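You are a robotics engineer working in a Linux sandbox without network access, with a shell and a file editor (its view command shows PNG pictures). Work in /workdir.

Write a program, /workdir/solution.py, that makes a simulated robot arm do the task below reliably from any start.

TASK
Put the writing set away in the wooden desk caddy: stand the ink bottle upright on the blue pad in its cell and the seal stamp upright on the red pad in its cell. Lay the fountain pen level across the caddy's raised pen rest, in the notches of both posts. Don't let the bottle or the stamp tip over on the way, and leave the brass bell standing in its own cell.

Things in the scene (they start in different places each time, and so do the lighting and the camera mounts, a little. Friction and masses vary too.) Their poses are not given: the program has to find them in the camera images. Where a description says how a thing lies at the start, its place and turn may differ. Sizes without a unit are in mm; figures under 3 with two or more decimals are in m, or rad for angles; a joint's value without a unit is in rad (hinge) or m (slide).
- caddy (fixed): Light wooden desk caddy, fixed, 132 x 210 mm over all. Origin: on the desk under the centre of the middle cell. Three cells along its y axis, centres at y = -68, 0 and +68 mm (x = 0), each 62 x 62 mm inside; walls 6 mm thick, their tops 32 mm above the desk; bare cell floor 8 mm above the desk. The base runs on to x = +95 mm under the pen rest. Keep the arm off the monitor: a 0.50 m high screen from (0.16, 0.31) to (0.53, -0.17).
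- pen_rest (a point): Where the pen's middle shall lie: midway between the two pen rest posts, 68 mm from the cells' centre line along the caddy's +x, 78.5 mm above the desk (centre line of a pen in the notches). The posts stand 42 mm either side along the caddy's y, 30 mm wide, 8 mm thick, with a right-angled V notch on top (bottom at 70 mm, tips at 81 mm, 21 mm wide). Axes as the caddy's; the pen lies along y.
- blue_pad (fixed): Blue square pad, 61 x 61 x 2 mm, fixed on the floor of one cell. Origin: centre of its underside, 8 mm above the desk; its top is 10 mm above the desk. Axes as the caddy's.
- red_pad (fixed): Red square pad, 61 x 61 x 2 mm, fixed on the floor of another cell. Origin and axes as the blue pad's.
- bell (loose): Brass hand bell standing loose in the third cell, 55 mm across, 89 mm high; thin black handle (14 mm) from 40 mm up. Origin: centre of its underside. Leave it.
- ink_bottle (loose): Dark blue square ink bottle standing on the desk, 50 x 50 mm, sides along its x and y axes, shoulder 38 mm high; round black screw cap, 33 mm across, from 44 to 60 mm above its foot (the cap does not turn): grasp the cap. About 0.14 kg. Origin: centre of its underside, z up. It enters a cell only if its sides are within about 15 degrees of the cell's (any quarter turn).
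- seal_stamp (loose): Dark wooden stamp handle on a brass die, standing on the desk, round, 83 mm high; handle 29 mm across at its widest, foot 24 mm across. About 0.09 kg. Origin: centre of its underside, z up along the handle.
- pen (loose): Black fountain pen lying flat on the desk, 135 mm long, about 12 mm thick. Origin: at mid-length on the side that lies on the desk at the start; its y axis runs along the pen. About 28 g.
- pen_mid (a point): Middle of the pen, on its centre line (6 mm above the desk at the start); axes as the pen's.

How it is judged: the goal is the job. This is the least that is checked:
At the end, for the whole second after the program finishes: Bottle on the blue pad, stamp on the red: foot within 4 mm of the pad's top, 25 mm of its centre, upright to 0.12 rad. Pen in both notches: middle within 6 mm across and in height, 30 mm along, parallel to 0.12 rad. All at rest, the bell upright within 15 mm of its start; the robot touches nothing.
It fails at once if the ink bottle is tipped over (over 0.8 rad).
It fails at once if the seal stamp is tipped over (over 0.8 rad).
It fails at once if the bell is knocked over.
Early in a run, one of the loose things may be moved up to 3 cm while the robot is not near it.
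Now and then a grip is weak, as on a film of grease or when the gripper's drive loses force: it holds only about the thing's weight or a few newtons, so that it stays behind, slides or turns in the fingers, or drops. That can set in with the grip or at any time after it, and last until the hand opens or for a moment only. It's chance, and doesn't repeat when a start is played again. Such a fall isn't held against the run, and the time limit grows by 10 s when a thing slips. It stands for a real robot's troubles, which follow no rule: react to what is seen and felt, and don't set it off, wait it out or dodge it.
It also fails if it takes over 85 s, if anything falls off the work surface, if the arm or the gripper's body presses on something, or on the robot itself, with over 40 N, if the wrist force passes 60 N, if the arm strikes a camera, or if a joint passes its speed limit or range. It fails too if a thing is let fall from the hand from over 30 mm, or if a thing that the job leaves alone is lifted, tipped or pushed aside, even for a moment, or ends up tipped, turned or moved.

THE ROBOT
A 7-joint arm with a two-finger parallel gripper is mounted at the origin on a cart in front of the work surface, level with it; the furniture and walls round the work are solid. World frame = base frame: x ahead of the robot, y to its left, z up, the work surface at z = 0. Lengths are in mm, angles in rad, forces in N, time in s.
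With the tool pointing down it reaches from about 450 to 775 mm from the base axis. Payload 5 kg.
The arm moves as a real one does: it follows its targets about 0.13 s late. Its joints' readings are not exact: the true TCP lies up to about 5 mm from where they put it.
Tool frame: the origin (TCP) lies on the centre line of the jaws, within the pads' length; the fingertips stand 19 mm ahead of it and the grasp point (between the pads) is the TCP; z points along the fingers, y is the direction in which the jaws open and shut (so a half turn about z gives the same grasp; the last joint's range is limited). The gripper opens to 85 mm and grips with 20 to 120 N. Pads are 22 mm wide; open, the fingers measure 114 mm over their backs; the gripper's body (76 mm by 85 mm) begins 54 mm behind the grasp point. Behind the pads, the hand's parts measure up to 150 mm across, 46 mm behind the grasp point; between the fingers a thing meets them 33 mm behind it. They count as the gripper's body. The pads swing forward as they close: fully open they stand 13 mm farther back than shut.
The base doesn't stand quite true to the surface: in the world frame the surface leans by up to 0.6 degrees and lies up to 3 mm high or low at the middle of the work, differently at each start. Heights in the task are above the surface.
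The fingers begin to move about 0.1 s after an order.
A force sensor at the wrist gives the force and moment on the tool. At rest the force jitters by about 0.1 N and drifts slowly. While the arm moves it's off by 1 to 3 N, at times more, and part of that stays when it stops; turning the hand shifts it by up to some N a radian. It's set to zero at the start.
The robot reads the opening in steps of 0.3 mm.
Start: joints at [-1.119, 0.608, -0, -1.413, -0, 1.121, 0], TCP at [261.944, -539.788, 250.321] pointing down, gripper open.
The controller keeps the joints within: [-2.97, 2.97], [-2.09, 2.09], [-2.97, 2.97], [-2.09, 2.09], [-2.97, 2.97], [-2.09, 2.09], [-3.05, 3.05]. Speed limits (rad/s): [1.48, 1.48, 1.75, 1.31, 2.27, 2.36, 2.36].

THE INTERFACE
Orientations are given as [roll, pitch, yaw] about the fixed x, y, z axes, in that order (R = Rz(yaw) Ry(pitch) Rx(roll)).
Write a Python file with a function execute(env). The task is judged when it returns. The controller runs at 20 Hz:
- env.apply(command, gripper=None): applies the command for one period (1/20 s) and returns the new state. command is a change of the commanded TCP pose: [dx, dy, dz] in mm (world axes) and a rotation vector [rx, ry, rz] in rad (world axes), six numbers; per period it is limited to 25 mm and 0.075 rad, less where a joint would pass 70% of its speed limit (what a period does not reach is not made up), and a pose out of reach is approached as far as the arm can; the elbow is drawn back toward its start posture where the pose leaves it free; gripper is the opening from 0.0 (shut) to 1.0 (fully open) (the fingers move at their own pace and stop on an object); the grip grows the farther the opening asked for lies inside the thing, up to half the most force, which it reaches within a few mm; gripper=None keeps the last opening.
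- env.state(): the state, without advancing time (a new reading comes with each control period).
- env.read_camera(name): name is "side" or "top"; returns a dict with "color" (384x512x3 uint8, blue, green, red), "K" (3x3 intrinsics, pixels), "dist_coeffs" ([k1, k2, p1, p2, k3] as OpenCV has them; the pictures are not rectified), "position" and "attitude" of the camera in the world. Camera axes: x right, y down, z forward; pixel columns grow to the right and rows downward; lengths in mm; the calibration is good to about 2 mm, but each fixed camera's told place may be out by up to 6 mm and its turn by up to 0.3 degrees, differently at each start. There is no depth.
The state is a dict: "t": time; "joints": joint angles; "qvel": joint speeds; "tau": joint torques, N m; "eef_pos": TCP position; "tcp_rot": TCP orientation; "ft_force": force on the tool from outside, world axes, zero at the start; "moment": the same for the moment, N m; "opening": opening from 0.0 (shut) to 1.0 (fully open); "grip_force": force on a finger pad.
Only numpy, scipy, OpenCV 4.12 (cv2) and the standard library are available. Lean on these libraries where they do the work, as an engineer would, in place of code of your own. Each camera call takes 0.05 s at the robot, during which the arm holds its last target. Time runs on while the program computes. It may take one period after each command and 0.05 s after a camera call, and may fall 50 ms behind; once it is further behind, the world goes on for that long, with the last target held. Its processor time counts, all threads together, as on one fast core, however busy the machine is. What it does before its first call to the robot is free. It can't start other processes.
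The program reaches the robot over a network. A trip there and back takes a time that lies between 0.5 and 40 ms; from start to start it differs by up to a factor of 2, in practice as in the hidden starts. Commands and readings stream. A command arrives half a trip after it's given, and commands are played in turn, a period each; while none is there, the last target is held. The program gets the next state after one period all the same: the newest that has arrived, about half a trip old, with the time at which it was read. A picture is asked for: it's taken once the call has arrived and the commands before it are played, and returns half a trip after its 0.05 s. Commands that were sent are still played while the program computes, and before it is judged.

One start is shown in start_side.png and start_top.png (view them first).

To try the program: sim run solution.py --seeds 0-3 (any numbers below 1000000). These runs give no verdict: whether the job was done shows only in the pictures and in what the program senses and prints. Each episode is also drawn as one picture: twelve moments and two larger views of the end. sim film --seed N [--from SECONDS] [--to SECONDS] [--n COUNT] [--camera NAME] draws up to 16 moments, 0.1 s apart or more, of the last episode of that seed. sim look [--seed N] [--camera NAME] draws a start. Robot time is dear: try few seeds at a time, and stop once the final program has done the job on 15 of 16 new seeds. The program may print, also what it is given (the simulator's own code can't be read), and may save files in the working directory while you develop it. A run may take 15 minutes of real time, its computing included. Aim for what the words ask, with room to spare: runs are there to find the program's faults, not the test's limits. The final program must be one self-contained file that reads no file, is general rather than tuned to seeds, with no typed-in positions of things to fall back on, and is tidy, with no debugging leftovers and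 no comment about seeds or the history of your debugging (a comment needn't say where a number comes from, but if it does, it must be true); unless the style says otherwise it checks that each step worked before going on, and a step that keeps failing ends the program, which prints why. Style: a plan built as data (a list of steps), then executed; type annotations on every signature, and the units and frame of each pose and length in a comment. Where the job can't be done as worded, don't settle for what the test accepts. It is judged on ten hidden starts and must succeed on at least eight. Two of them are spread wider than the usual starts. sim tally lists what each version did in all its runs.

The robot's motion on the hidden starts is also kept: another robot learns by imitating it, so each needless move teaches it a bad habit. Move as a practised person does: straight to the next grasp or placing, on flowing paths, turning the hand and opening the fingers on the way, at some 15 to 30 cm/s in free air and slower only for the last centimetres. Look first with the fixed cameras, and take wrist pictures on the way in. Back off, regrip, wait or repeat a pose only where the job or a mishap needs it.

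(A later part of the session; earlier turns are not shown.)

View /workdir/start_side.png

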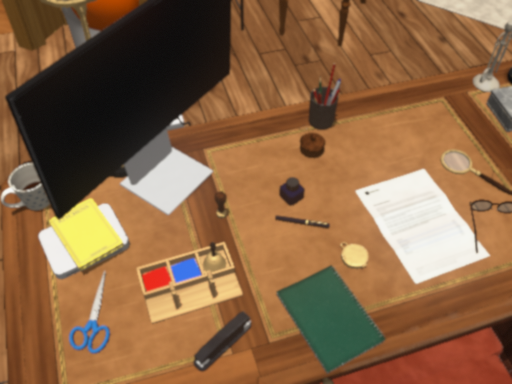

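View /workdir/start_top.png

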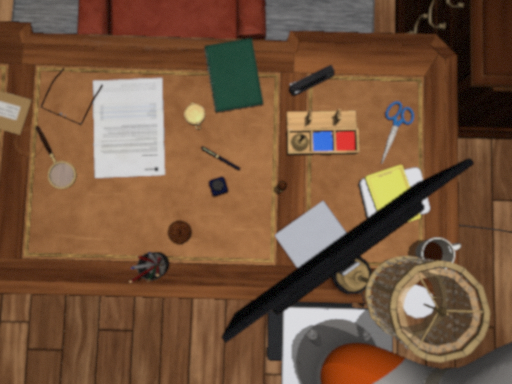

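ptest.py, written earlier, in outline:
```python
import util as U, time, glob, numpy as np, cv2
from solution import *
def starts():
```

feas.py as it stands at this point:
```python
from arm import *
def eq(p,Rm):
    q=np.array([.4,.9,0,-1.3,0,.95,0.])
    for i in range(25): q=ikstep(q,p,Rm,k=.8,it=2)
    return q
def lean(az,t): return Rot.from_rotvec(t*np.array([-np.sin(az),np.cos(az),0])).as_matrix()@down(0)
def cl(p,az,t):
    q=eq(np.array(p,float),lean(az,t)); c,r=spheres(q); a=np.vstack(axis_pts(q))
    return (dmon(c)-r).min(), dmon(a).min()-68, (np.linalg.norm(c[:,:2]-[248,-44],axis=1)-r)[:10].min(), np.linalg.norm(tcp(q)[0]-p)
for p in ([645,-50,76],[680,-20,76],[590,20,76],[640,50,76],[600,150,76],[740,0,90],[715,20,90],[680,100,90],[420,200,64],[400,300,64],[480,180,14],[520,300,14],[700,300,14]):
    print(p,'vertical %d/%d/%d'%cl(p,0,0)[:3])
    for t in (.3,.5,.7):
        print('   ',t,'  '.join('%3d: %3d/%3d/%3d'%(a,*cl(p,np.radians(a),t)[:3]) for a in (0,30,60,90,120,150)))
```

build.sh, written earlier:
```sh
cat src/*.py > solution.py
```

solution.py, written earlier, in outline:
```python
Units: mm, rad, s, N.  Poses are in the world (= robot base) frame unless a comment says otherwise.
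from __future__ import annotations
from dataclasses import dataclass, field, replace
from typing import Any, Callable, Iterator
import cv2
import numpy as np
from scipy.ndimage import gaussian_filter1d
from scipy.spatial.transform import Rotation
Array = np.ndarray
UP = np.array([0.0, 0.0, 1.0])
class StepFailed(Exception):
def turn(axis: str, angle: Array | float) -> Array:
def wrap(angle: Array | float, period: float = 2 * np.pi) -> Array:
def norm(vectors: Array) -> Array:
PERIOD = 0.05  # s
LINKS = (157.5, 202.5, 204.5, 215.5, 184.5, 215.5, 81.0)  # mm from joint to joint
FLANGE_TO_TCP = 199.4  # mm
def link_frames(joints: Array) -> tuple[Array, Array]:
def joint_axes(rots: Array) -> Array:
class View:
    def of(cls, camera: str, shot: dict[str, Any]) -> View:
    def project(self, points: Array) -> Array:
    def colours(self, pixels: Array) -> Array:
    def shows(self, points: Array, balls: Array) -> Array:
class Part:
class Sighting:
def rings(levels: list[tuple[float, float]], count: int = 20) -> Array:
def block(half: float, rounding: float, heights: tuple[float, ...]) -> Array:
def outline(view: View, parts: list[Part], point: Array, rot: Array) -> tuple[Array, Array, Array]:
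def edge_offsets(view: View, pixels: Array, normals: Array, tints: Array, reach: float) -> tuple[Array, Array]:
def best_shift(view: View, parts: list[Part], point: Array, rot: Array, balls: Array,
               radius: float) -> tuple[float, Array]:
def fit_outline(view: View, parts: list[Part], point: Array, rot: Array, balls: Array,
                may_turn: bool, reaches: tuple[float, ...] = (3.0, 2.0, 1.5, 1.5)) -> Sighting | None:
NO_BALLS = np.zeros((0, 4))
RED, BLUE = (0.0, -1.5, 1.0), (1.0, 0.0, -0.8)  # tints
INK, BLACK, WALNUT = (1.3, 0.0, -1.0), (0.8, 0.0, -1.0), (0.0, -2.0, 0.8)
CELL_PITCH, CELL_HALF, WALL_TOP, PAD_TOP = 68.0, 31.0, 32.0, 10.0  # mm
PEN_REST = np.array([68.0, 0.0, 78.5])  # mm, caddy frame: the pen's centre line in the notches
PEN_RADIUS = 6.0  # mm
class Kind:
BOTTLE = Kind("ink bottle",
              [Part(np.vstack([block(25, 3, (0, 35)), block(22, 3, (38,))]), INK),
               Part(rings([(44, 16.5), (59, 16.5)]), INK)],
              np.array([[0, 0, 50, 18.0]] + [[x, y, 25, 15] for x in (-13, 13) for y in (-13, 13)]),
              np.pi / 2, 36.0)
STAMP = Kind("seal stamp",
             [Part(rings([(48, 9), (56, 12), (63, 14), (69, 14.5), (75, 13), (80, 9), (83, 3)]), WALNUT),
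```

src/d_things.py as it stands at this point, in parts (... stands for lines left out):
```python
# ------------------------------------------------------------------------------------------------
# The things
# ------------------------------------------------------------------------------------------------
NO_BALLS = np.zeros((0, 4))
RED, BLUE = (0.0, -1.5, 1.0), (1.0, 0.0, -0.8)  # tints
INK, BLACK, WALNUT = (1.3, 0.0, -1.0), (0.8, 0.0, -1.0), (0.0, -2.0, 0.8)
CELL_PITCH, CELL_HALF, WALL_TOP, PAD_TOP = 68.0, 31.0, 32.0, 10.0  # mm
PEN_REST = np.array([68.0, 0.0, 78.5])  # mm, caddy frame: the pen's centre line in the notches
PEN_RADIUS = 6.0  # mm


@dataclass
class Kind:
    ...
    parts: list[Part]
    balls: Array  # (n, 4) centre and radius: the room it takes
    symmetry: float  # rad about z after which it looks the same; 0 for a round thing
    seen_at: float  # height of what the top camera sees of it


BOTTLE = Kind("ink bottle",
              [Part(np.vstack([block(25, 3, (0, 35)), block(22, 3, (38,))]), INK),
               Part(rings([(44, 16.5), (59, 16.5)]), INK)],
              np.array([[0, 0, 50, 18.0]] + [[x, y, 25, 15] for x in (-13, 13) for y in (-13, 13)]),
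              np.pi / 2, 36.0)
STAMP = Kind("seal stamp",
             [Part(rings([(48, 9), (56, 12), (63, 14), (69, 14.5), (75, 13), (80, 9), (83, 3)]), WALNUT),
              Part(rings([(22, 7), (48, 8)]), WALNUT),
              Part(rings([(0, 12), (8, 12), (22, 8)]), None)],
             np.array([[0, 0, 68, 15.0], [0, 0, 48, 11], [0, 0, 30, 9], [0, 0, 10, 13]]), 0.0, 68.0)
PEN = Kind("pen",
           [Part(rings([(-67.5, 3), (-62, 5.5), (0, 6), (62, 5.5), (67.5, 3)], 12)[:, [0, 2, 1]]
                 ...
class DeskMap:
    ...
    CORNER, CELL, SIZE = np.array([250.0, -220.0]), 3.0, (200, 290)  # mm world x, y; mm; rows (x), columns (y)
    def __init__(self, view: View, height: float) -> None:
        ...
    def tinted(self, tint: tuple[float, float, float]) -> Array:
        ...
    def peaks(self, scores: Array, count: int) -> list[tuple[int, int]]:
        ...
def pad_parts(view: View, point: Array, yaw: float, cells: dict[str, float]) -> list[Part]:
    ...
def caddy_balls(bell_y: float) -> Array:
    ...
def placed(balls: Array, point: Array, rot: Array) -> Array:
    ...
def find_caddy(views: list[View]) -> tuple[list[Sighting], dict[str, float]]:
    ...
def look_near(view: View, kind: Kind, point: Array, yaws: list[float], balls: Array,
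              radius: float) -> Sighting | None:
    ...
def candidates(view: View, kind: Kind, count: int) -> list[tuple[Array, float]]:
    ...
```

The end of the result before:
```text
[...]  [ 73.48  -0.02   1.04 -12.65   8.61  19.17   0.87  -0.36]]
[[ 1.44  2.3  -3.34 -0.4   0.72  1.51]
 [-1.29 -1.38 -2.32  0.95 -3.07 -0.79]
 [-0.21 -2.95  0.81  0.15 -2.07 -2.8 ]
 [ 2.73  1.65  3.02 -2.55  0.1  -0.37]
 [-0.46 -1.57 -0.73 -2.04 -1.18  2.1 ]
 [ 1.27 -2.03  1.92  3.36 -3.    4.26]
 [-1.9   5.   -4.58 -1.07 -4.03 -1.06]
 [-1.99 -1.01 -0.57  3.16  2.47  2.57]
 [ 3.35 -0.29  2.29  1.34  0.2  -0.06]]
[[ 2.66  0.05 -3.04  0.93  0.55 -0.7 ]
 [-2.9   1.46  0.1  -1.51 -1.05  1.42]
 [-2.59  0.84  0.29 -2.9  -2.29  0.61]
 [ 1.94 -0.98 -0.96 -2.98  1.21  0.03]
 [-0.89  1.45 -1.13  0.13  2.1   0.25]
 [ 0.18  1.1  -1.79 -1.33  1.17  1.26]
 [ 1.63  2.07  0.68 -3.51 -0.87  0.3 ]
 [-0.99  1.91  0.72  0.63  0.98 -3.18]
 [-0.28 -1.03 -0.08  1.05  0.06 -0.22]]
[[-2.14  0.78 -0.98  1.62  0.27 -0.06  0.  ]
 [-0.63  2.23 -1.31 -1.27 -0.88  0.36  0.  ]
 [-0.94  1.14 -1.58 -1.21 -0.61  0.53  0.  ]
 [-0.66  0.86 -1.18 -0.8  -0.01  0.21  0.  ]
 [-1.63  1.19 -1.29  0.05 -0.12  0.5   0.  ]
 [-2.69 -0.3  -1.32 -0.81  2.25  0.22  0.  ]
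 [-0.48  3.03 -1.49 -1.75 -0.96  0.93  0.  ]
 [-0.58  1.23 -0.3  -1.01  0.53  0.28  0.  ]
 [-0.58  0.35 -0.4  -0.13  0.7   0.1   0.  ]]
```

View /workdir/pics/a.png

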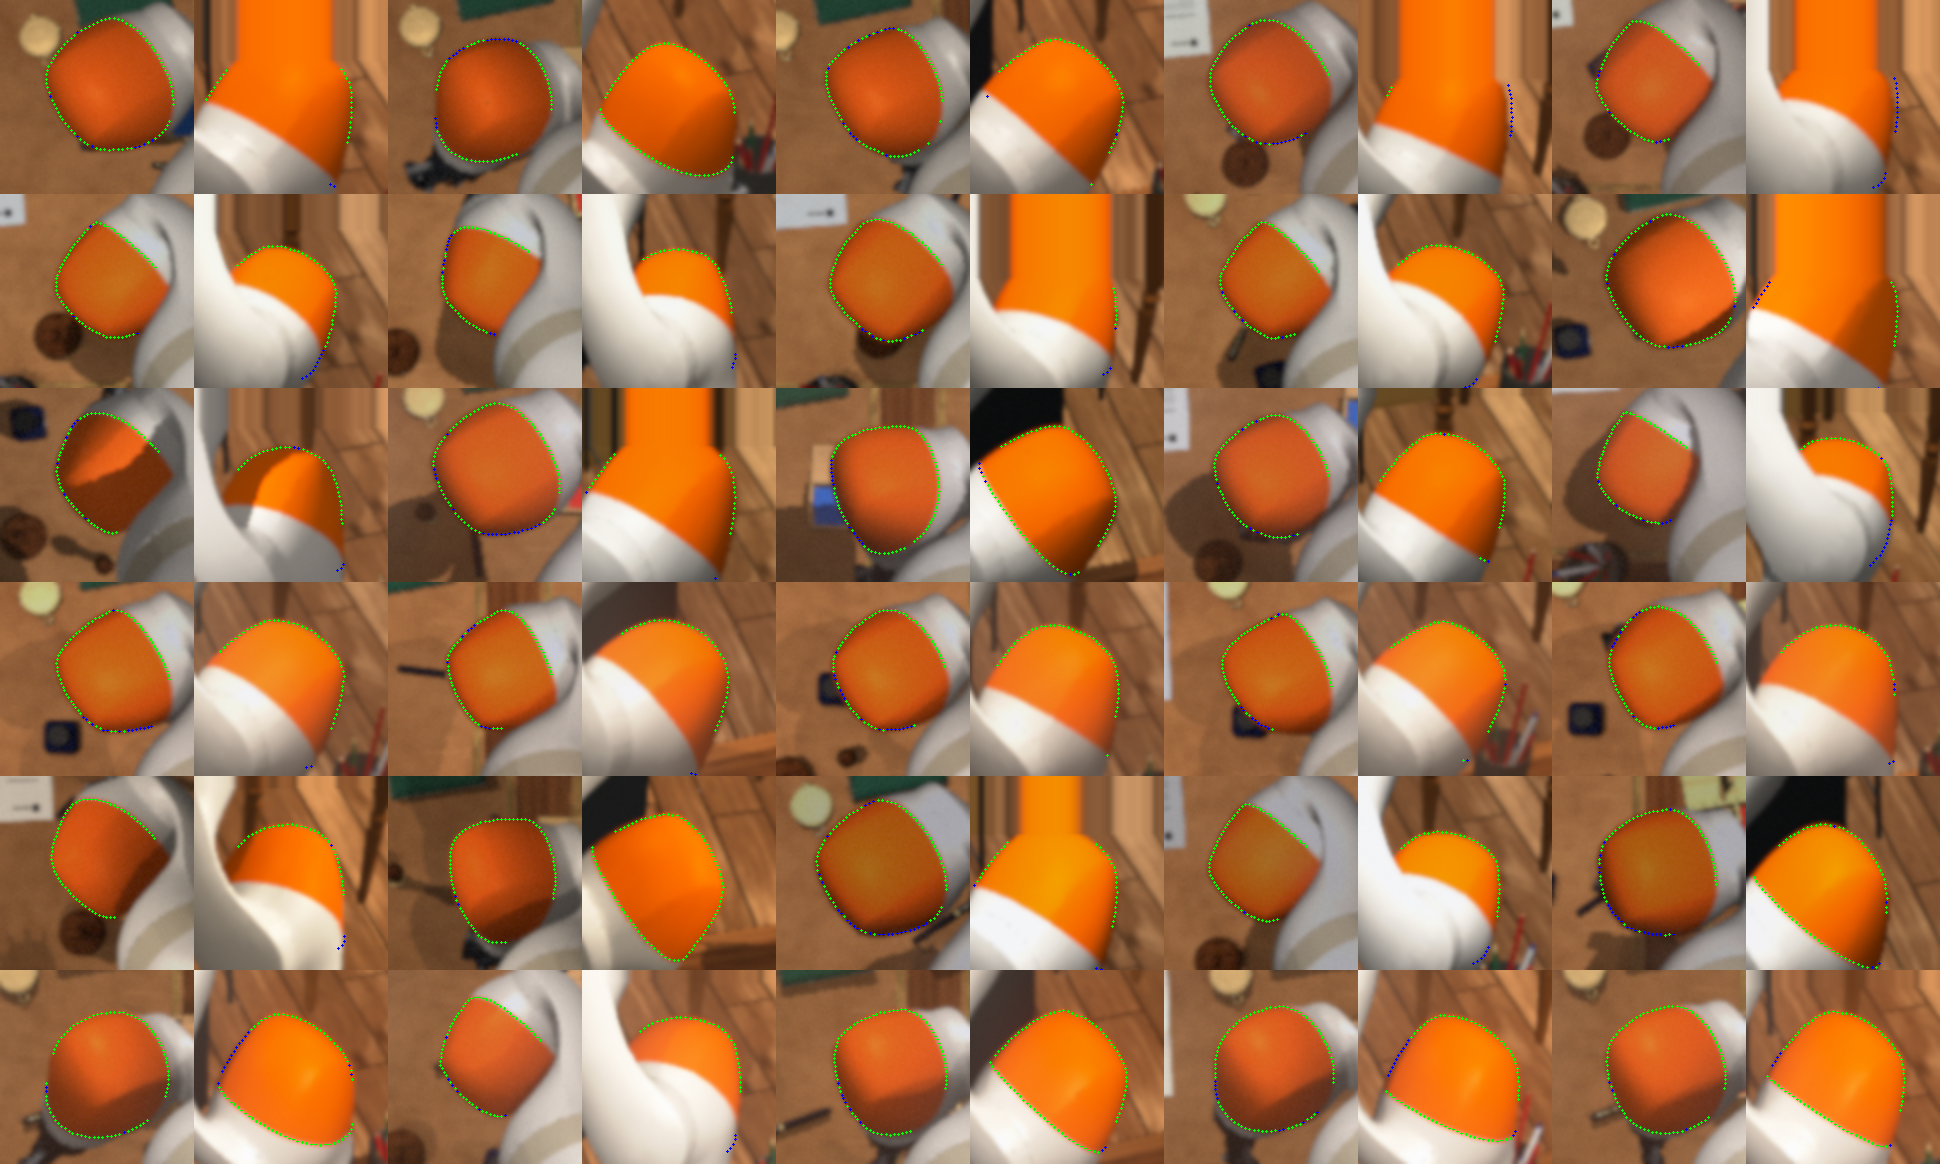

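```bash
cd /workdir; cat >> src/b_arm.py <<'E'
# Balls that fill the arm: link, sideways and lengthwise place in the link's frame, radius [mm].
ARM_BALLS = np.array([
    (1, 20, 130, 62), (2, 0, 35, 68), (2, 23, 85, 59), (2, 35, 105, 57), (2, 48, 125, 55), (2, 52, 150, 56),
    (2, 56, 175, 59), (2, 45, 215, 68), (2, 0, 215, 68), (3, -46, 10, 70), (3, -52, 60, 58), (3, -43, 90, 59),
    (3, -34, 120, 60), (3, -17, 150, 64), (3, 0, 184, 69), (4, 0, 20, 68), (4, 0, 48, 64), (4, -20, 90, 50),
    (4, -45, 150, 45), (4, -55, 215, 52), (5, 15, -15, 72), (6, 0, 10, 54), (6, 0, 70, 42), (6, 0, 120, 42)])
UPPER_ARM = ARM_BALLS[:, 0] <= 2
MONITOR = np.array([[157.6, 308.2], [521.3, -176.7]])  # mm: ends of the top edge's middle line, as measured
MONITOR_TOP, MONITOR_HALF_THICKNESS = 502.0, 7.0  # mm
LAMP, LAMP_SHADE_RADIUS, LAMP_TOP = np.array([248.0, -44.0]), 80.0, 690.0  # mm: the desk lamp behind the monitor
ELBOW_PULL = 0.53 * np.array([0, 0, 1, 0, 1, 0, 0])  # 1/s: the controller draws these joints back to zero
TOOL_DOWN = np.diag([1.0, -1.0, -1.0])


def arm_balls(joints: Array) -> Array:
    """Centres (..., n, 3) [mm] of ARM_BALLS."""
    origins, rots = link_frames(joints)
    links = ARM_BALLS[:, 0]
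    return (origins[..., links, :] + rots[..., links, :, 1].swapaxes(0, -2) * ARM_BALLS[:, 1:2]
            + rots[..., links, :, 2].swapaxes(0, -2) * ARM_BALLS[:, 2:3]) if False else (
        origins[..., links, :] + np.einsum("...nij,nj->...ni", rots[..., 1:][..., links, :, :], ARM_BALLS[:, 1:3]))


def arm_gaps(joints: Array) -> Array:
    """Gaps (..., 3) [mm]: upper arm to monitor, forearm to monitor, arm to lamp shade."""
    centres = arm_balls(joints)
    length = norm(MONITOR[1] - MONITOR[0])
    along = (MONITOR[1] - MONITOR[0]) / length
    flat = centres[..., :2] - MONITOR.mean(axis=0)
    outside = np.stack([np.abs(flat @ along) - length / 2,
                        np.abs(flat @ [-along[1], along[0]]) - MONITOR_HALF_THICKNESS,
                        centres[..., 2] - MONITOR_TOP], axis=-1)
    monitor = norm(np.maximum(outside, 0)) - ARM_BALLS[:, 3]
    lamp = np.hypot(norm(centres[..., :2] - LAMP), np.maximum(centres[..., 2] - LAMP_TOP, 0)) - ARM_BALLS[:, 3]
    return np.stack([monitor[..., UPPER_ARM].min(axis=-1), monitor[..., ~UPPER_ARM].min(axis=-1),
                     lamp.min(axis=-1) - LAMP_SHADE_RADIUS], axis=-1)


def follow(joints: Array, points: Array, rots: Array, seconds: Array | float) -> Array:
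    """Joints (n, 7) after one controller step of `seconds` toward TCP poses (`points` [mm], `rots`)."""
    origins, links = link_frames(joints)
    tcp = origins[:, 6] + links[:, 6, :, 2] * FLANGE_TO_TCP
    axes = joint_axes(links)
    jacobian = np.concatenate([np.cross(axes, tcp[:, None] - origins) / 1000, axes], axis=2)  # (n, 7, 6), m
    miss = rots @ (links[:, 6] * [-1, -1, 1]).swapaxes(1, 2)
    twist = np.concatenate([(points - tcp) / 1000, (miss - miss.swapaxes(1, 2))[:, [2, 0, 1], [1, 2, 0]] / 2], axis=1)
    pull = -joints * ELBOW_PULL * np.reshape(seconds, (-1, 1))
    rest = twist - np.einsum("nj,nji->ni", pull, jacobian)
    change = jacobian @ np.linalg.solve(jacobian.swapaxes(1, 2) @ jacobian + 1e-5 * np.eye(6), rest[..., None])
    return joints + np.clip(pull + change[..., 0], -0.4, 0.4)


def settled_joints(points: Array, rots: Array) -> Array:
    """Joints (n, 7) that the arm settles to at TCP poses (`points` [mm], `rots`)."""
    wrist = points - rots[:, :, 2] * (FLANGE_TO_TCP + LINKS[6]) - (LINKS[0] + LINKS[1]) * UP
    upper, fore, span = LINKS[2] + LINKS[3], LINKS[4] + LINKS[5], np.minimum(norm(wrist), 810)
    joints = np.zeros((len(points), 7))
    joints[:, 0] = np.arctan2(wrist[:, 1], wrist[:, 0])
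    joints[:, 1] = np.arccos(wrist[:, 2] / span) - np.arccos((upper ** 2 + span ** 2 - fore ** 2) / (2 * upper * span))
    joints[:, 3] = -np.arccos((span ** 2 - upper ** 2 - fore ** 2) / (2 * upper * fore))
    hand = link_frames(joints)[1][:, 4].swapaxes(1, 2) @ (rots * [-1, -1, 1])
    joints[:, 4] = np.arctan2(hand[:, 1, 2], hand[:, 0, 2])
    joints[:, 5] = np.arccos(hand[:, 2, 2])
    joints[:, 6] = np.arctan2(hand[:, 2, 1], -hand[:, 2, 0])
    for seconds in (1.5, 2.0, 2.0, 2.0, 1.0, 0.0):
        joints = follow(joints, points, rots, seconds)
    return joints


def pad_setback(opening: Array | float) -> Array:
    """How far [mm] the pads stand behind their shut place at an `opening` [mm]."""
    return 57.3 - np.sqrt(57.5 ** 2 - (opening / 2 - 5.5) ** 2)


def hand_gap(points: Array, rots: Array, opening: float, balls: Array) -> Array:
    """Least gap (...) [mm] between the hand at TCP poses (`points` [mm], `rots`), `opening` mm open, and `balls`."""
    half, back = opening / 2, pad_setback(opening)
    boxes = np.array([  # tool frame [mm]: half width in x, range in |y|, range in z
        (11, half, half + 8, -19 - back, 19 - back),  # pads
        (14, half, half + 16, -36 - back, -4 - back),  # outer joints of the fingers
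        (20, 0, half + 33, -60, -24 - back),  # linkage
        (15, 0, 72, -100, -52),  # drive links
        (38, 0, 43, -160, -54)])  # body
    local = np.einsum("...mi,...ij->...mj", balls[:, :3] - points[..., None, :], rots)[..., None, :]
    x, y, z = np.abs(local[..., 0]), np.abs(local[..., 1]), local[..., 2]
    squares = (np.maximum(x - boxes[:, 0], 0) ** 2 + (y - np.clip(y, boxes[:, 1], boxes[:, 2])) ** 2
               + (z - np.clip(z, boxes[:, 3], boxes[:, 4])) ** 2)
    return (np.sqrt(squares.min(axis=-1)) - balls[:, 3]).min(axis=-1)


def hand_rot(angles: Array) -> Array:
    """Tool rotations (..., 3, 3) for (..., 3) yaw about z, roll about the level axis across the jaws
    and pitch about the jaws' axis [rad]; all zero points straight down with the jaws along y."""
    return turn("z", angles[..., 0]) @ turn("x", angles[..., 1]) @ turn("y", angles[..., 2]) @ TOOL_DOWN


E
python3 - <<'E'
s=open('/workdir/src/b_arm.py').read()
a=s.index("    return (origins[..., links, :] + rots"); b=s.index("def arm_gaps")
s=s[:a]+'''    return origins[..., links, :] + np.einsum("...nij,nj->...ni", rots[..., links, :, :][..., 1:], ARM_BALLS[:, 1:3])


'''+s[b:]
open('/workdir/src/b_arm.py','w').write(s)
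s=open('/workdir/src/d_things.py').read()
s=s.replace("np.vstack([block(25, 3, (0, 35)), block(22, 3, (38,))])","np.vstack([block(25, 5, (0, 33)), block(20, 5, (38,))])").replace("(59, 16.5)","(58.5, 16.5)").replace("(1.3, 0.0, -1.0), (0.8","(0.8, 0.0, -1.0), (0.8")
open('/workdir/src/d_things.py','w').write(s)
E
sh build.sh; cat > scenes.py <<'E'
from ptest import *
import pickle
out=[]
for k,d in enumerate(starts()):
    V=[View.of(c,d[c]) for c in ('top','side')]
    S,cells=find_caddy(V); sc=dict(caddy=((S[0].point+S[1].point)/2,S[0].yaw),cells=cells)
    for kind in (BOTTLE,STAMP,PEN):
        r=[]
        for p,y in candidates(V[0],kind,4)+([(np.array([499,203,0.]),0)] if k==15 and kind is STAMP else []):
            a=look_near(V[0],kind,p,[y],NO_BALLS,3)
            b=a and look_near(V[1],kind,a.point,[a.yaw],NO_BALLS,21)
            if b: r.append((a,b))
        a,b=max(r,key=lambda x:x[0].support+x[1].support); sc[kind.name]=((a.point+b.point)/2,a.yaw)
    out.append(sc)
pickle.dump(out,open('scenes.pkl','wb'))
E
python3 scenes.py; cat > feas.py <<'E'
from solution import *
import pickle,itertools,time
def grid(*a): return np.array(list(itertools.product(*a)),float)
def ev(pinch,ang,ahead,opening,balls):
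    R=hand_rot(ang);P=pinch-R[:,:,2]*ahead; q=settled_joints(P,R); g=arm_gaps(q)
    a=g[:,:2].min(1); a=np.where(q[:,5]<.15,-99,a)
    h=hand_gap(P,R,opening,balls)
    return np.minimum(a,h+4),a,h,g[:,2],q
for k,sc in enumerate(pickle.load(open('scenes.pkl','rb'))):
    cp,cy=sc['caddy'];CR=turn('z',cy);cb=placed(caddy_balls(sc['cells']['bell']),cp,CR)
    B={K.name:placed(K.balls,sc[K.name][0],turn('z',sc[K.name][1])) for K in (BOTTLE,STAMP,PEN)}
    line='%2d'%k
    A=grid(np.arange(36)*np.pi/18,[0],np.arange(0,.61,.075))
    for K,cell,h in ((BOTTLE,'blue',53),(STAMP,'red',68)):
        p,y=sc[K.name]; others=np.vstack([cb]+[b for n,b in B.items() if n!=K.name])
        pk=ev(p+h*UP,A,10,50,others); pl=ev(cp+CR@[0,sc['cells'][cell],10+h],A,10,42,cb)
        a=pk[0].reshape(36,-1);b=pl[0].reshape(36,-1)
        sh=[int(round((cy-y)/(np.pi/18)))+9*j for j in range(4)] if K is BOTTLE else range(36)
        v,s=max((np.minimum(np.roll(a,s,0),b).max(),s) for s in sh); i,j=np.unravel_index(np.minimum(np.roll(a,s,0),b).argmax(),a.shape); n=i*9+j; m=((i-s)%36)*9+j
        line+=' | %s %3.0f pick %3.0f place %3.0f/%3.0f lamp %3.0f lean %.2f az %3d (free %3.0f %3.0f)'%(K.name[:3],v,pk[1][m],pl[1][n],pl[2][n],pl[3][n],A[n,2],i*10,pk[0].max(),pl[0].max())
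    p,y=sc['pen'];best=(-999,)
    ro=np.arange(-.3,.31,.1);ro2=np.arange(-.5,.51,.1);pi=np.arange(-.6,.61,.1)
    for s in (-20,0,20):
      A1=grid([y+np.pi/2],ro,pi); pk=ev(p+turn('z',y)@[0,s,6],A1,15,28,cb)
      for fl in (0,1):
        A2=grid([cy+np.pi/2+fl*np.pi],ro2,pi); pl=ev(cp+CR@(PEN_REST+[0,s*(1-2*fl),0]),A2,15,24,cb[:5])
        a=pk[0].reshape(len(ro),-1);b=pl[0].reshape(len(ro2),-1); v=np.minimum(a.max(0),b.max(0));j=v.argmax()
        best=max(best,(v[j],a[:,j].max(),b[:,j].max(),pi[j],ro[a[:,j].argmax()],ro2[b[:,j].argmax()],s))
    print(line,'| pen %3.0f pick %3.0f place %3.0f pitch %.1f rolls %.1f %.1f s %d'%best,'r %d'%norm(p))
E
python3 feas.py
```

```text
 0 | ink   5 pick  19 place   5/ 11 lamp -11 lean 0.38 az 120 (free  24   5) | sea   1 pick  10 place   1/ 27 lamp   1 lean 0.53 az 120 (free  38   1) | pen   7 pick  10 place   7 pitch 0.2 rolls 0.2 -0.3 s 20 r 666
 1 | ink  12 pick  12 place  12/  9 lamp  -8 lean 0.38 az  70 (free  33  13) | sea  28 pick  28 place  30/ 26 lamp  44 lean 0.38 az  90 (free  31  30) | pen   7 pick   7 place  26 pitch 0.1 rolls -0.3 0.1 s 20 r 669
 2 | ink  11 pick  23 place  11/ 21 lamp   8 lean 0.38 az 120 (free  31  11) | sea  23 pick  27 place  23/ 38 lamp  25 lean 0.38 az 130 (free  38  23) | pen   9 pick   9 place  15 pitch 0.2 rolls 0.1 -0.3 s 20 r 656
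 3 | ink  10 pick  15 place  10/ 32 lamp -11 lean 0.30 az 130 (free  28  10) | sea   7 pick  14 place   7/ 26 lamp -18 lean 0.38 az 120 (free  29   7) | pen   4 pick   8 place   4 pitch 0.2 rolls 0.3 -0.2 s 20 r 651
 4 | ink   1 pick  11 place   1/ 10 lamp -35 lean 0.30 az  80 (free  28   5) | sea  25 pick  31 place  25/ 34 lamp  13 lean 0.30 az 130 (free  38  25) | pen  -1 pick   2 place  -1 pitch 0.3 rolls -0.1 -0.4 s 20 r 704
 5 | ink   6 pick  21 place   6/ 14 lamp -23 lean 0.30 az 110 (free  31   6) | sea   1 pick  21 place   1/ 22 lamp -17 lean 0.45 az 110 (free  37   1) | pen   8 pick  11 place   8 pitch 0.2 rolls 0.1 -0.3 s 20 r 554
 6 | ink   6 pick  28 place   6/ 17 lamp -10 lean 0.38 az 120 (free  32   6) | sea  19 pick  26 place  19/ 34 lamp  10 lean 0.38 az 130 (free  38  19) | pen  -3 pick  -3 place   6 pitch 0.2 rolls -0.3 -0.2 s 20 r 700
 7 | ink  16 pick  16 place  17/ 48 lamp  22 lean 0.38 az 160 (free  24  20) | sea  19 pick  20 place  19/ 32 lamp  -2 lean 0.30 az 130 (free  33  19) | pen   7 pick  12 place   7 pitch 0.2 rolls 0.0 -0.4 s 20 r 661
 8 | ink  15 pick  23 place  15/ 23 lamp -12 lean 0.30 az  70 (free  28  16) | sea  27 pick  33 place  27/ 25 lamp  13 lean 0.30 az  80 (free  35  27) | pen   8 pick   8 place  20 pitch 0.4 rolls 0.0 -0.2 s 20 r 700
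 9 | ink -10 pick   1 place -10/ 10 lamp -42 lean 0.38 az 110 (free  22 -10) | sea   7 pick  13 place   7/ 24 lamp -18 lean 0.38 az 120 (free  35   7) | pen   8 pick  17 place   8 pitch 0.3 rolls 0.1 -0.3 s 20 r 656
10 | ink  15 pick  31 place  15/ 14 lamp -13 lean 0.22 az 100 (free  31  15) | sea  27 pick  31 place  27/ 38 lamp  21 lean 0.30 az 130 (free  36  27) | pen  15 pick  15 place  17 pitch 0.2 rolls 0.2 -0.4 s 20 r 646
11 | ink  20 pick  25 place  20/ 23 lamp  40 lean 0.38 az 150 (free  27  24) | sea  16 pick  23 place  16/ 21 lamp  17 lean 0.45 az 110 (free  38  16) | pen  20 pick  20 place  21 pitch 0.1 rolls 0.1 -0.2 s 20 r 578
12 | ink  18 pick  22 place  18/ 17 lamp  25 lean 0.30 az 110 (free  24  19) | sea  36 pick  36 place  36/ 35 lamp  46 lean 0.22 az 130 (free  36  37) | pen   0 pick   0 place  18 pitch 0.2 rolls -0.3 -0.3 s 20 r 699
13 | ink  10 pick  15 place  10/ 20 lamp   2 lean 0.38 az 130 (free  29  10) | sea  20 pick  24 place  22/ 16 lamp   5 lean 0.30 az 140 (free  34  20) | pen   4 pick   4 place  15 pitch 0.1 rolls 0.1 -0.5 s 20 r 664
14 | ink  12 pick  12 place  12/ 11 lamp   8 lean 0.38 az 110 (free  31  12) | sea  25 pick  25 place  25/ 26 lamp   7 lean 0.30 az  90 (free  28  25) | pen -11 pick -11 place  12 pitch -0.1 rolls -0.3 -0.0 s -20 r 715
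15 | ink  16 pick  20 place  16/ 12 lamp  -0 lean 0.30 az 100 (free  34  16) | sea  13 pick  24 place  13/ 21 lamp   6 lean 0.45 az 100 (free  29  13) | pen -13 pick -13 place  19 pitch -0.2 rolls -0.3 0.3 s -20 r 716
16 | ink  17 pick  26 place  17/ 14 lamp  -1 lean 0.30 az  70 (free  33  17) | sea  33 pick  33 place  35/ 34 lamp  52 lean 0.30 az 120 (free  33  35) | pen -11 pick -11 place  28 pitch -0.1 rolls -0.3 0.1 s -20 r 717
17 | ink   8 pick  12 place   8/ 12 lamp  -7 lean 0.38 az 110 (free  31   8) | sea  27 pick  29 place  27/ 35 lamp  19 lean 0.30 az 130 (free  32  27) | pen  17 pick  19 place  17 pitch 0.2 rolls -0.2 -0.3 s 20 r 643
18 | ink   4 pick  26 place   4/ 15 lamp -13 lean 0.38 az 120 (free  27   4) | sea  17 pick  20 place  17/ 29 lamp  -6 lean 0.30 az 120 (free  33  17) | pen  -4 pick   7 place  -4 pitch 0.1 rolls -0.3 -0.1 s 20 r 647
19 | ink  24 pick  27 place  24/ 46 lamp  56 lean 0.38 az 160 (free  28  29) | sea  29 pick  31 place  29/ 33 lamp  30 lean 0.30 az 130 (free  34  30) | pen  22 pick  22 place  25 pitch 0.1 rolls 0.0 -0.4 s 20 r 607
20 | ink   9 pick  26 place   9/ 17 lamp -18 lean 0.30 az 100 (free  33   9) | sea   6 pick  12 place   6/ 18 lamp  -9 lean 0.45 az 110 (free  37   6) | pen   3 pick   3 place   5 pitch 0.1 rolls 0.3 -0.1 s 20 r 657
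21 | ink  16 pick  31 place  16/ 29 lamp -11 lean 0.22 az 110 (free  33  17) | sea   5 pick   6 place   5/ 20 lamp -12 lean 0.45 az 100 (free  28   5) | pen   1 pick   1 place   4 pitch 0.3 rolls 0.0 -0.3 s 20 r 686
22 | ink  -6 pick   2 place  -6/ 18 lamp -24 lean 0.45 az 120 (free  32  -6) | sea   7 pick  13 place   7/ 26 lamp -16 lean 0.38 az 120 (free  33   7) | pen   5 pick  14 place   5 pitch 0.2 rolls -0.1 -0.2 s 20 r 593
23 | ink  20 pick  21 place  20/ 17 lamp  37 lean 0.38 az 120 (free  28  22) | sea  28 pick  28 place  28/ 34 lamp  55 lean 0.38 az 130 (free  31  32) | pen  17 pick  17 place  17 pitch -0.1 rolls -0.2 0.1 s 20 r 627
```

```bash
cd /workdir; cat > feas2.py <<'E'
from solution import *
import pickle,itertools,time
def grid(*a): return np.array(list(itertools.product(*a)),float)
def swivel(q,P,R,amount):
    for i in range(5):
        O,L=link_frames(q);ax=joint_axes(L);tcp=O[:,6]+L[:,6,:,2]*199.4
        J=np.concatenate([np.cross(ax,tcp[:,None]-O)/1000,ax],2); n=np.linalg.svd(J.swapaxes(1,2))[2][:,-1]; n=n/n[:,2:3]
        q=follow(q-n*amount/5,P,R,0.)
    return follow(q,P,R,0.)
def show(name,pinch,A,ahead):
    R=hand_rot(A);P=pinch-R[:,:,2]*ahead;q=settled_joints(P,R);o=[]
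    for s in (-.6,-.4,-.2,0,.2,.4,.6,.8):
        qq=swivel(q,P,R,s);g=arm_gaps(qq);a=np.where(qq[:,5]>.15,g[:,:2].min(1),-99);i=a.argmax()
        o.append('%4.1f:%3.0f(%3.0f %.2f %.2f)'%(s,a[i],np.degrees(A[i,0]),A[i,1],A[i,2]))
    print(name,' '.join(o))
A=grid(np.arange(36)*np.pi/18,[0],np.arange(0,.61,.05))
for p in ([675,-52,63],[640,-45,63],[600,15,63],[635,36,63],[650,10,63]): show(p,np.array(p,float),A,10)
for p in ([665,265,6],[575,428,6],[660,232,6]):
    az=np.arctan2(p[1],p[0])
    for d in (0,.4,.8,1.57):
        show((p,d),np.array(p,float),grid([az+d,az-d],np.arange(-.3,.31,.1),np.arange(-.6,.61,.05)),15)
E
python3 feas2.py
```

```text
[675, -52, 63] -0.6: 13(250 0.00 0.60) -0.4: 13(340 0.00 0.60) -0.2: -3(240 0.00 0.60)  0.0: -9(120 0.00 0.40)  0.2:-10(130 0.00 0.30)  0.4:-16(160 0.00 0.20)  0.6:-24(200 0.00 0.20)  0.8:-18(330 0.00 0.60)
[640, -45, 63] -0.6: 16(260 0.00 0.60) -0.4:  1(260 0.00 0.60) -0.2: -5(110 0.00 0.55)  0.0: -6(120 0.00 0.45)  0.2: -6(120 0.00 0.30)  0.4:-11(140 0.00 0.25)  0.6:-19(180 0.00 0.15)  0.8:-31(190 0.00 0.30)
[600, 15, 63] -0.6:-16(110 0.00 0.60) -0.4: -3(110 0.00 0.60) -0.2:  5(100 0.00 0.50)  0.0:  6(100 0.00 0.40)  0.2:  5(100 0.00 0.25)  0.4: -0(120 0.00 0.15)  0.6: -8(180 0.00 0.10)  0.8:-19(210 0.00 0.20)
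[635, 36, 63] -0.6:-12(120 0.00 0.60) -0.4:  2(120 0.00 0.60) -0.2:  7(120 0.00 0.50)  0.0:  7(120 0.00 0.35)  0.2:  4(130 0.00 0.25)  0.4:  0(160 0.00 0.20)  0.6: -8(200 0.00 0.20)  0.8:-18(220 0.00 0.30)
[650, 10, 63] -0.6:-15(250 0.00 0.60) -0.4: -3(120 0.00 0.60) -0.2:  2(120 0.00 0.50)  0.0:  2(120 0.00 0.35)  0.2:  0(140 0.00 0.30)  0.4: -4(160 0.00 0.20)  0.6:-13(190 0.00 0.25)  0.8:-24(220 0.00 0.30)
([665, 265, 6], 0) -0.6: -8( 22 -0.30 -0.50) -0.4: -4( 22 -0.20 -0.50) -0.2: -3( 22 -0.10 -0.50)  0.0: -5( 22 -0.20 -0.60)  0.2: -9( 22 0.10 -0.50)  0.4:-16( 22 0.30 -0.45)  0.6: -3( 22 -0.30 -0.55)  0.8:  7( 22 -0.30 -0.55)
([665, 265, 6], 0.4) -0.6:-10( -1 -0.10 -0.55) -0.4: -5( -1 0.00 -0.45) -0.2: -4( -1 0.10 -0.45)  0.0: -4( -1 0.20 -0.40)  0.2: -7( 45 -0.10 -0.50)  0.4: -6( -1 0.20 -0.60)  0.6:  8( -1 -0.30 -0.60)  0.8: 19( -1 -0.30 -0.60)
([665, 265, 6], 0.8) -0.6: -8(-24 0.20 -0.55) -0.4: -5(-24 0.20 -0.40) -0.2: -3(-24 0.30 -0.40)  0.0: -6( 68 -0.30 -0.30)  0.2: -9( 68 -0.30 -0.40)  0.4:-15( 68 -0.20 -0.50)  0.6:  4(-24 0.20 -0.60)  0.8: 16(-24 0.20 -0.60)
([665, 265, 6], 1.57) -0.6:-22(-68 0.30 -0.30) -0.4:-13(112 -0.30 0.15) -0.2:-10(-68 0.30 -0.05)  0.0:-11(-68 0.30 0.10)  0.2:-18(112 -0.30 -0.25)  0.4:-33(-68 0.30 -0.60)  0.6:-18(-68 0.30 -0.60)  0.8: -9(-68 0.30 -0.60)
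([575, 428, 6], 0) -0.6: -6( 37 -0.20 -0.50) -0.4: -1( 37 -0.10 -0.50) -0.2:  1( 37 0.00 -0.50)  0.0: -3( 37 -0.20 -0.60)  0.2:  1( 37 0.00 -0.60)  0.4: 11( 37 -0.30 -0.55)  0.6: 32( 37 -0.30 -0.55)  0.8: 41( 37 -0.30 -0.45)
([575, 428, 6], 0.4) -0.6: -6( 14 0.00 -0.55) -0.4: -1( 14 0.10 -0.50) -0.2:  1( 14 0.20 -0.50)  0.0: -2( 14 0.10 -0.60)  0.2:  0( 60 -0.30 -0.55)  0.4: 37( 14 -0.30 -0.60)  0.6: 56( 14 -0.30 -0.60)  0.8: 60( 14 -0.30 -0.55)
([575, 428, 6], 0.8) -0.6: -7( -9 0.20 -0.50) -0.4: -1( -9 0.30 -0.45) -0.2: -1( 82 -0.30 -0.35)  0.0: -3( 82 -0.30 -0.35)  0.2: -6( 82 -0.30 -0.50)  0.4: 19( -9 0.20 -0.60)  0.6: 47( -9 -0.10 -0.60)  0.8: 66( -9 -0.20 -0.60)
([575, 428, 6], 1.57) -0.6:-17(-53 0.30 -0.10) -0.4:-12(-53 0.30 -0.05) -0.2:-12(-53 0.30 0.00)  0.0:-15(127 -0.30 -0.10)  0.2:-13(-53 0.10 -0.60)  0.4: 12(-53 0.30 -0.60)  0.6: 43(-53 0.30 -0.60)  0.8: 68(-53 0.30 -0.60)
([660, 232, 6], 0) -0.6:-10( 19 -0.30 -0.40) -0.4: -5( 19 -0.20 -0.55) -0.2: -2( 19 -0.10 -0.35)  0.0: -3( 19 0.00 -0.35)  0.2: -3( 19 -0.20 -0.60)  0.4:-11( 19 -0.10 -0.60)  0.6:-12( 19 -0.30 -0.50)  0.8:  1( 19 -0.30 -0.50)
([660, 232, 6], 0.4) -0.6: -7( -4 -0.10 -0.60) -0.4: -5( -4 0.00 -0.55) -0.2: -1( 42 -0.30 -0.35)  0.0: -3( 42 -0.20 -0.40)  0.2: -3( -4 0.10 -0.60)  0.4:-11( 42 0.00 -0.50)  0.6:  8( -4 -0.30 -0.60)  0.8: 16( -4 -0.30 -0.60)
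([660, 232, 6], 0.8) -0.6: -7(-26 0.10 -0.55) -0.4: -1(-26 0.30 -0.50) -0.2: -2(-26 0.20 -0.35)  0.0: -2(-26 0.30 -0.30)  0.2: -6( 65 -0.30 -0.35)  0.4:-11( 65 -0.20 -0.45)  0.6:  3(-26 0.20 -0.60)  0.8: 10(-26 0.20 -0.60)
([660, 232, 6], 1.57) -0.6:-18(-71 0.30 -0.35) -0.4: -6(-71 0.30 -0.20) -0.2: -5(-71 0.30 -0.10)  0.0: -7(109 -0.30 -0.05)  0.2:-11(109 -0.30 -0.15)  0.4:-23(109 -0.30 -0.35)  0.6:-20(-71 0.30 -0.60)  0.8:-10(-71 0.30 -0.60)
```

```bash
cd /workdir; cat > feas3.py <<'E'
from solution import *
import pickle,itertools,time
def grid(*a): return np.array(list(itertools.product(*a)),float)
S=pickle.load(open('scenes.pkl','rb'))
cases=[(k,*S[k]['pen']) for k in (4,6,8,12,14,15,16,21,1)]+[('w',np.array([700,230,0.]),.3),('w',np.array([660,340,0.]),.45),('w',np.array([560,490,0.]),.7),('w',np.array([720,150,0.]),.2),('w',np.array([690,290,0.]),-.4)]
for k,p,y in cases:
    print(k,p[:2].round(),'r %d rel %d'%(norm(p),np.degrees(wrap(y+np.pi/2-np.arctan2(p[1],p[0]),np.pi))))
    for d in (0,.4,.7):
      o=[]
      for lo,hi in ((0,.6),(.65,.8),(.85,1.0)):
        pit=np.arange(lo,hi+.01,.05)
        G=grid([y+np.pi/2+d,y+np.pi/2-d],np.arange(-.3,.31,.1),np.r_[pit,-pit],[-55,-25,0,25,55]); R=hand_rot(G[:,:3]); P=p+6*UP+G[:,3:]*turn('z',y)[:,1]-R[:,:,2]*(15-5*np.abs(G[:,2:3]))
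        q=settled_joints(P,R);g=arm_gaps(q);O,L=link_frames(q);miss=norm(O[:,6]+L[:,6,:,2]*199.4-P);a=np.where((q[:,5]>.2)&(miss<2)&(q[:,3]<-.6),g[:,:2].min(1),-99);i=a.argmax()
        o.append('%3.0f(roll %4.1f pit %5.2f s %3d q1 %.2f q3 %5.2f q5 %5.2f q6 %.2f)'%(a[i],*G[i,1:],q[i,0],q[i,2],q[i,4],q[i,5]))
      print('   ',d,' '.join(o))
E
python3 feas3.py
```

```text
4 [602. 365.] r 704 rel 3
    0  13(roll  0.1 pit  0.35 s  55 q1 0.65 q3 -0.11 q5 -0.04 q6 0.22)  -6(roll  0.3 pit  0.65 s   0 q1 0.46 q3  0.27 q5 -2.14 q6 0.49) -27(roll  0.3 pit  0.90 s  55 q1 0.32 q3  0.35 q5 -2.79 q6 0.88)
    0.4  13(roll  0.1 pit  0.25 s  55 q1 0.50 q3  0.03 q5  0.02 q6 0.36)   3(roll  0.1 pit  0.65 s  55 q1 0.64 q3  0.07 q5 -1.96 q6 0.44)  -9(roll  0.0 pit  0.85 s  55 q1 0.48 q3  0.26 q5 -2.46 q6 0.77)
    0.7  14(roll  0.3 pit  0.20 s  55 q1 0.65 q3 -0.11 q5 -0.04 q6 0.23)  15(roll  0.3 pit  0.80 s  55 q1 1.40 q3 -0.78 q5 -0.35 q6 0.31)  45(roll  0.3 pit  1.00 s   0 q1 1.47 q3 -0.91 q5 -0.42 q6 0.29)
6 [661. 232.] r 700 rel -60
    0   5(roll -0.3 pit  0.15 s  55 q1 0.42 q3 -0.01 q5 -0.01 q6 0.30) -18(roll -0.3 pit  0.80 s   0 q1 1.14 q3 -0.80 q5 -0.30 q6 0.21)  16(roll -0.3 pit  1.00 s  55 q1 1.33 q3 -0.85 q5 -0.44 q6 0.43)
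    0.4   5(roll -0.3 pit  0.00 s  55 q1 0.39 q3  0.02 q5  0.01 q6 0.36)  -5(roll -0.2 pit  0.65 s  55 q1 0.59 q3 -0.03 q5 -1.89 q6 0.38)  22(roll  0.2 pit  1.00 s  55 q1 1.37 q3 -0.90 q5 -0.43 q6 0.29)
    0.7   3(roll -0.3 pit -0.10 s  55 q1 0.38 q3  0.03 q5  0.01 q6 0.34)   0(roll  0.0 pit  0.65 s  55 q1 0.52 q3  0.04 q5 -1.91 q6 0.37) -16(roll -0.1 pit  0.85 s  55 q1 0.37 q3  0.24 q5 -2.42 q6 0.72)
8 [607. 349.] r 700 rel 1
    0  13(roll  0.1 pit  0.35 s  55 q1 0.66 q3 -0.13 q5 -0.05 q6 0.22)  -6(roll  0.3 pit  0.65 s   0 q1 0.49 q3  0.21 q5 -2.10 q6 0.48) -20(roll  0.3 pit  0.90 s  55 q1 0.37 q3  0.30 q5 -2.74 q6 0.89)
    0.4  13(roll -0.1 pit  0.25 s  55 q1 0.52 q3  0.00 q5  0.00 q6 0.35)   4(roll  0.1 pit  0.65 s  55 q1 0.70 q3 -0.01 q5 -1.90 q6 0.41)  -8(roll  0.0 pit  0.85 s  55 q1 0.52 q3  0.21 q5 -2.41 q6 0.76)
    0.7  13(roll  0.3 pit  0.20 s  55 q1 0.66 q3 -0.13 q5 -0.05 q6 0.23)   9(roll  0.3 pit  0.80 s  55 q1 1.37 q3 -0.76 q5 -0.36 q6 0.36)  40(roll  0.3 pit  1.00 s   0 q1 1.43 q3 -0.89 q5 -0.42 q6 0.35)
12 [574. 400.] r 699 rel -62
    0   8(roll -0.3 pit  0.15 s  55 q1 0.71 q3 -0.03 q5 -0.01 q6 0.31)  45(roll -0.3 pit  0.80 s  55 q1 1.50 q3 -0.77 q5 -0.33 q6 0.31)  76(roll -0.3 pit  1.00 s  55 q1 1.58 q3 -0.83 q5 -0.45 q6 0.48)
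    0.4  12(roll -0.3 pit  0.25 s  55 q1 0.62 q3  0.06 q5  0.02 q6 0.22)  35(roll  0.1 pit  0.80 s  55 q1 1.47 q3 -0.75 q5 -0.31 q6 0.28)  74(roll  0.3 pit  1.00 s  55 q1 1.60 q3 -0.85 q5 -0.44 q6 0.44)
    0.7  11(roll -0.1 pit  0.60 s  55 q1 0.65 q3  0.18 q5 -1.94 q6 0.36)  18(roll  0.3 pit  0.70 s  55 q1 1.43 q3 -0.72 q5 -0.27 q6 0.22)  20(roll  0.3 pit  0.95 s  55 q1 1.43 q3 -0.60 q5 -1.72 q6 0.37)
14 [665. 264.] r 715 rel 83
    0 -12(roll -0.3 pit -0.05 s -55 q1 0.25 q3  0.05 q5  0.03 q6 0.44) -51(roll  0.2 pit -0.65 s  55 q1 0.10 q3  0.33 q5  0.32 q6 1.29) -53(roll -0.2 pit -0.95 s -55 q1 -0.26 q3  0.52 q5  0.46 q6 1.13)
    0.4  -8(roll -0.3 pit -0.25 s  25 q1 0.32 q3  0.09 q5  0.04 q6 0.31) -16(roll -0.3 pit  0.80 s  55 q1 1.10 q3 -0.62 q5 -0.40 q6 0.66)  -7(roll -0.3 pit  1.00 s  55 q1 1.14 q3 -0.66 q5 -0.49 q6 0.85)
    0.7  -5(roll -0.3 pit -0.30 s -25 q1 0.32 q3  0.02 q5  0.01 q6 0.23) -16(roll -0.1 pit  0.80 s  55 q1 1.12 q3 -0.66 q5 -0.36 q6 0.50)  15(roll -0.3 pit  1.00 s  55 q1 1.32 q3 -0.88 q5 -0.42 q6 0.39)
15 [575. 428.] r 716 rel 83
    0 -12(roll -0.3 pit  0.60 s  55 q1 1.15 q3 -0.40 q5 -0.34 q6 0.97)   1(roll -0.3 pit  0.80 s  55 q1 1.18 q3 -0.44 q5 -0.40 q6 1.20)   5(roll -0.3 pit  0.90 s  55 q1 1.18 q3 -0.45 q5 -0.43 q6 1.33)
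    0.4  -5(roll -0.3 pit -0.30 s -55 q1 0.36 q3  0.20 q5  0.09 q6 0.30)  12(roll -0.3 pit  0.80 s  55 q1 1.35 q3 -0.61 q5 -0.41 q6 0.67)  34(roll -0.3 pit  1.00 s  55 q1 1.39 q3 -0.65 q5 -0.49 q6 0.87)
    0.7  -4(roll -0.2 pit -0.40 s -55 q1 0.33 q3  0.23 q5  0.09 q6 0.27)  43(roll -0.3 pit  0.80 s  55 q1 1.47 q3 -0.77 q5 -0.30 q6 0.27)  81(roll -0.3 pit  1.00 s  55 q1 1.57 q3 -0.87 q5 -0.42 q6 0.40)
16 [671. 255.] r 717 rel 74
    0  -9(roll -0.3 pit -0.05 s -55 q1 0.30 q3 -0.01 q5 -0.01 q6 0.42) -53(roll -0.1 pit -0.65 s   0 q1 -0.13 q3  0.46 q5  0.34 q6 0.75) -53(roll -0.1 pit -0.90 s   0 q1 -0.26 q3  0.58 q5  0.44 q6 0.87)
    0.4  -7(roll -0.3 pit -0.20 s -55 q1 0.28 q3  0.00 q5  0.00 q6 0.32) -46(roll -0.3 pit  0.80 s  55 q1 0.99 q3 -0.53 q5 -0.42 q6 0.89) -44(roll -0.3 pit  1.00 s  25 q1 1.01 q3 -0.59 q5 -0.49 q6 1.03)
    0.7  -6(roll -0.3 pit -0.30 s -55 q1 0.34 q3 -0.05 q5 -0.02 q6 0.22) -13(roll -0.3 pit  0.80 s  55 q1 1.12 q3 -0.69 q5 -0.37 q6 0.49)  -3(roll -0.3 pit  1.00 s  55 q1 1.18 q3 -0.75 q5 -0.47 q6 0.66)
21 [651. 217.] r 686 rel -7
    0   7(roll  0.1 pit  0.30 s  55 q1 0.54 q3 -0.18 q5 -0.08 q6 0.32)  -5(roll  0.3 pit  0.65 s  25 q1 0.54 q3 -0.04 q5 -1.93 q6 0.44) -17(roll  0.3 pit  0.85 s  25 q1 0.41 q3  0.13 q5 -2.38 q6 0.75)
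    0.4   7(roll  0.2 pit  0.25 s  55 q1 0.52 q3 -0.17 q5 -0.08 q6 0.30)  -3(roll  0.0 pit  0.65 s  55 q1 0.60 q3 -0.09 q5 -1.83 q6 0.38)  -0(roll  0.3 pit  1.00 s  55 q1 1.32 q3 -0.80 q5 -1.44 q6 0.25)
    0.7   7(roll -0.1 pit  0.25 s  55 q1 0.50 q3 -0.14 q5 -0.08 q6 0.39)  -5(roll -0.2 pit  0.65 s  55 q1 0.70 q3 -0.20 q5 -1.78 q6 0.35)  12(roll  0.1 pit  1.00 s  55 q1 1.34 q3 -0.87 q5 -0.45 q6 0.33)
1 [616. 263.] r 669 rel -71
    0  12(roll -0.3 pit  0.10 s  55 q1 0.52 q3 -0.04 q5 -0.02 q6 0.30) -15(roll -0.3 pit  0.80 s -55 q1 1.12 q3 -0.75 q5 -0.34 q6 0.36)   9(roll -0.3 pit  1.00 s  55 q1 1.32 q3 -0.72 q5 -0.48 q6 0.71)
    0.4  10(roll -0.3 pit  0.00 s  55 q1 0.55 q3 -0.06 q5 -0.03 q6 0.33)  -4(roll -0.3 pit  0.65 s -25 q1 0.48 q3  0.07 q5 -2.01 q6 0.46)  32(roll  0.0 pit  1.00 s  55 q1 1.44 q3 -0.85 q5 -0.43 q6 0.38)
    0.7  11(roll -0.3 pit -0.10 s  55 q1 0.55 q3 -0.06 q5 -0.03 q6 0.30)   4(roll -0.1 pit  0.65 s  55 q1 0.70 q3 -0.05 q5 -1.86 q6 0.37)  24(roll  0.3 pit  0.95 s  55 q1 1.47 q3 -0.89 q5 -0.45 q6 0.24)
w [700. 230.] r 736 rel 88
    0 -20(roll -0.3 pit -0.10 s   0 q1 0.22 q3  0.10 q5  0.06 q6 0.50) -53(roll -0.3 pit -0.75 s -55 q1 -0.25 q3  0.47 q5  0.40 q6 1.00) -54(roll -0.3 pit -0.95 s -55 q1 -0.26 q3  0.51 q5  0.46 q6 1.23)
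    0.4 -17(roll -0.3 pit -0.25 s  25 q1 0.23 q3  0.12 q5  0.06 q6 0.37) -34(roll -0.3 pit  0.80 s  55 q1 1.04 q3 -0.66 q5 -0.39 q6 0.57) -20(roll -0.3 pit  1.00 s  55 q1 1.10 q3 -0.71 q5 -0.48 q6 0.74)
    0.7 -14(roll -0.3 pit -0.30 s   0 q1 0.27 q3  0.05 q5  0.02 q6 0.29) -21(roll -0.2 pit  0.80 s  55 q1 1.09 q3 -0.74 q5 -0.29 q6 0.29)   5(roll -0.3 pit  1.00 s  55 q1 1.26 q3 -0.93 q5 -0.39 q6 0.27)
w [660. 340.] r 742 rel 88
    0 -27(roll -0.3 pit -0.15 s -55 q1 0.24 q3  0.16 q5  0.10 q6 0.54) -40(roll -0.3 pit  0.80 s  55 q1 1.02 q3 -0.46 q5 -0.41 q6 1.13) -40(roll -0.3 pit  0.85 s  55 q1 1.02 q3 -0.47 q5 -0.43 q6 1.19)
    0.4 -19(roll -0.3 pit -0.30 s   0 q1 0.29 q3  0.19 q5  0.09 q6 0.37) -11(roll -0.2 pit  0.80 s  55 q1 1.13 q3 -0.58 q5 -0.40 q6 0.71)   2(roll -0.3 pit  1.00 s  55 q1 1.24 q3 -0.70 q5 -0.49 q6 0.77)
    0.7 -14(roll -0.3 pit -0.35 s -55 q1 0.26 q3  0.15 q5  0.06 q6 0.26) -12(roll  0.1 pit  0.80 s  55 q1 1.13 q3 -0.58 q5 -0.39 q6 0.69)  41(roll -0.3 pit  1.00 s  55 q1 1.40 q3 -0.92 q5 -0.39 q6 0.29)
w [560. 490.] r 744 rel 88
    0  -7(roll -0.1 pit  0.60 s  55 q1 1.13 q3 -0.32 q5 -0.30 q6 1.18)   5(roll -0.3 pit  0.80 s  55 q1 1.26 q3 -0.46 q5 -0.41 q6 1.13)  12(roll -0.3 pit  0.95 s  55 q1 1.26 q3 -0.49 q5 -0.46 q6 1.32)
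    0.4  -5(roll  0.2 pit  0.60 s  55 q1 1.13 q3 -0.33 q5 -0.31 q6 1.23)  36(roll -0.3 pit  0.80 s  55 q1 1.43 q3 -0.65 q5 -0.39 q6 0.58)  63(roll -0.3 pit  1.00 s  55 q1 1.48 q3 -0.70 q5 -0.49 q6 0.76)
    0.7  -6(roll  0.3 pit  0.55 s  55 q1 1.16 q3 -0.35 q5 -0.31 q6 1.07)  49(roll -0.2 pit  0.80 s  55 q1 1.48 q3 -0.73 q5 -0.29 q6 0.30)  97(roll -0.2 pit  1.00 s  55 q1 1.61 q3 -0.87 q5 -0.40 q6 0.38)
w [720. 150.] r 735 rel 89
    0 -21(roll -0.3 pit -0.10 s  55 q1 0.20 q3  0.08 q5  0.05 q6 0.49) -53(roll -0.2 pit -0.75 s  25 q1 -0.24 q3  0.46 q5  0.39 q6 0.99) -53(roll -0.2 pit -1.00 s  55 q1 -0.26 q3  0.54 q5  0.48 q6 1.17)
    0.4 -17(roll -0.3 pit -0.20 s  55 q1 0.23 q3  0.05 q5  0.03 q6 0.40) -52(roll -0.3 pit  0.80 s  55 q1 0.94 q3 -0.67 q5 -0.38 q6 0.55) -49(roll -0.3 pit  1.00 s  55 q1 1.00 q3 -0.72 q5 -0.48 q6 0.72)
    0.7 -15(roll -0.3 pit -0.30 s  55 q1 0.26 q3  0.02 q5  0.01 q6 0.28) -46(roll -0.3 pit  0.70 s -55 q1 0.44 q3 -0.21 q5 -1.82 q6 0.30) -10(roll -0.3 pit  1.00 s  55 q1 1.16 q3 -0.94 q5 -0.40 q6 0.25)
w [690. 290.] r 748 rel 44
    0  -7(roll -0.3 pit -0.30 s -55 q1 0.30 q3  0.04 q5  0.02 q6 0.23) -41(roll -0.3 pit -0.70 s  25 q1 0.13 q3  0.24 q5  1.77 q6 0.23) -53(roll  0.1 pit -0.90 s  25 q1 -0.28 q3  0.77 q5  0.36 q6 0.40)
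    0.4  -7(roll -0.3 pit -0.15 s -55 q1 0.29 q3  0.05 q5  0.03 q6 0.38) -22(roll -0.1 pit -0.65 s -55 q1 0.38 q3 -0.18 q5  1.99 q6 0.37) -36(roll  0.0 pit -0.85 s -25 q1 0.28 q3 -0.09 q5  2.22 q6 0.57)
    0.7  -8(roll  0.0 pit -0.35 s -55 q1 0.29 q3  0.05 q5  0.03 q6 0.35) -17(roll -0.3 pit -0.65 s -25 q1 0.29 q3  0.25 q5 -2.10 q6 0.43) -36(roll  0.3 pit -0.85 s -55 q1 0.27 q3 -0.12 q5  2.34 q6 0.67)
```

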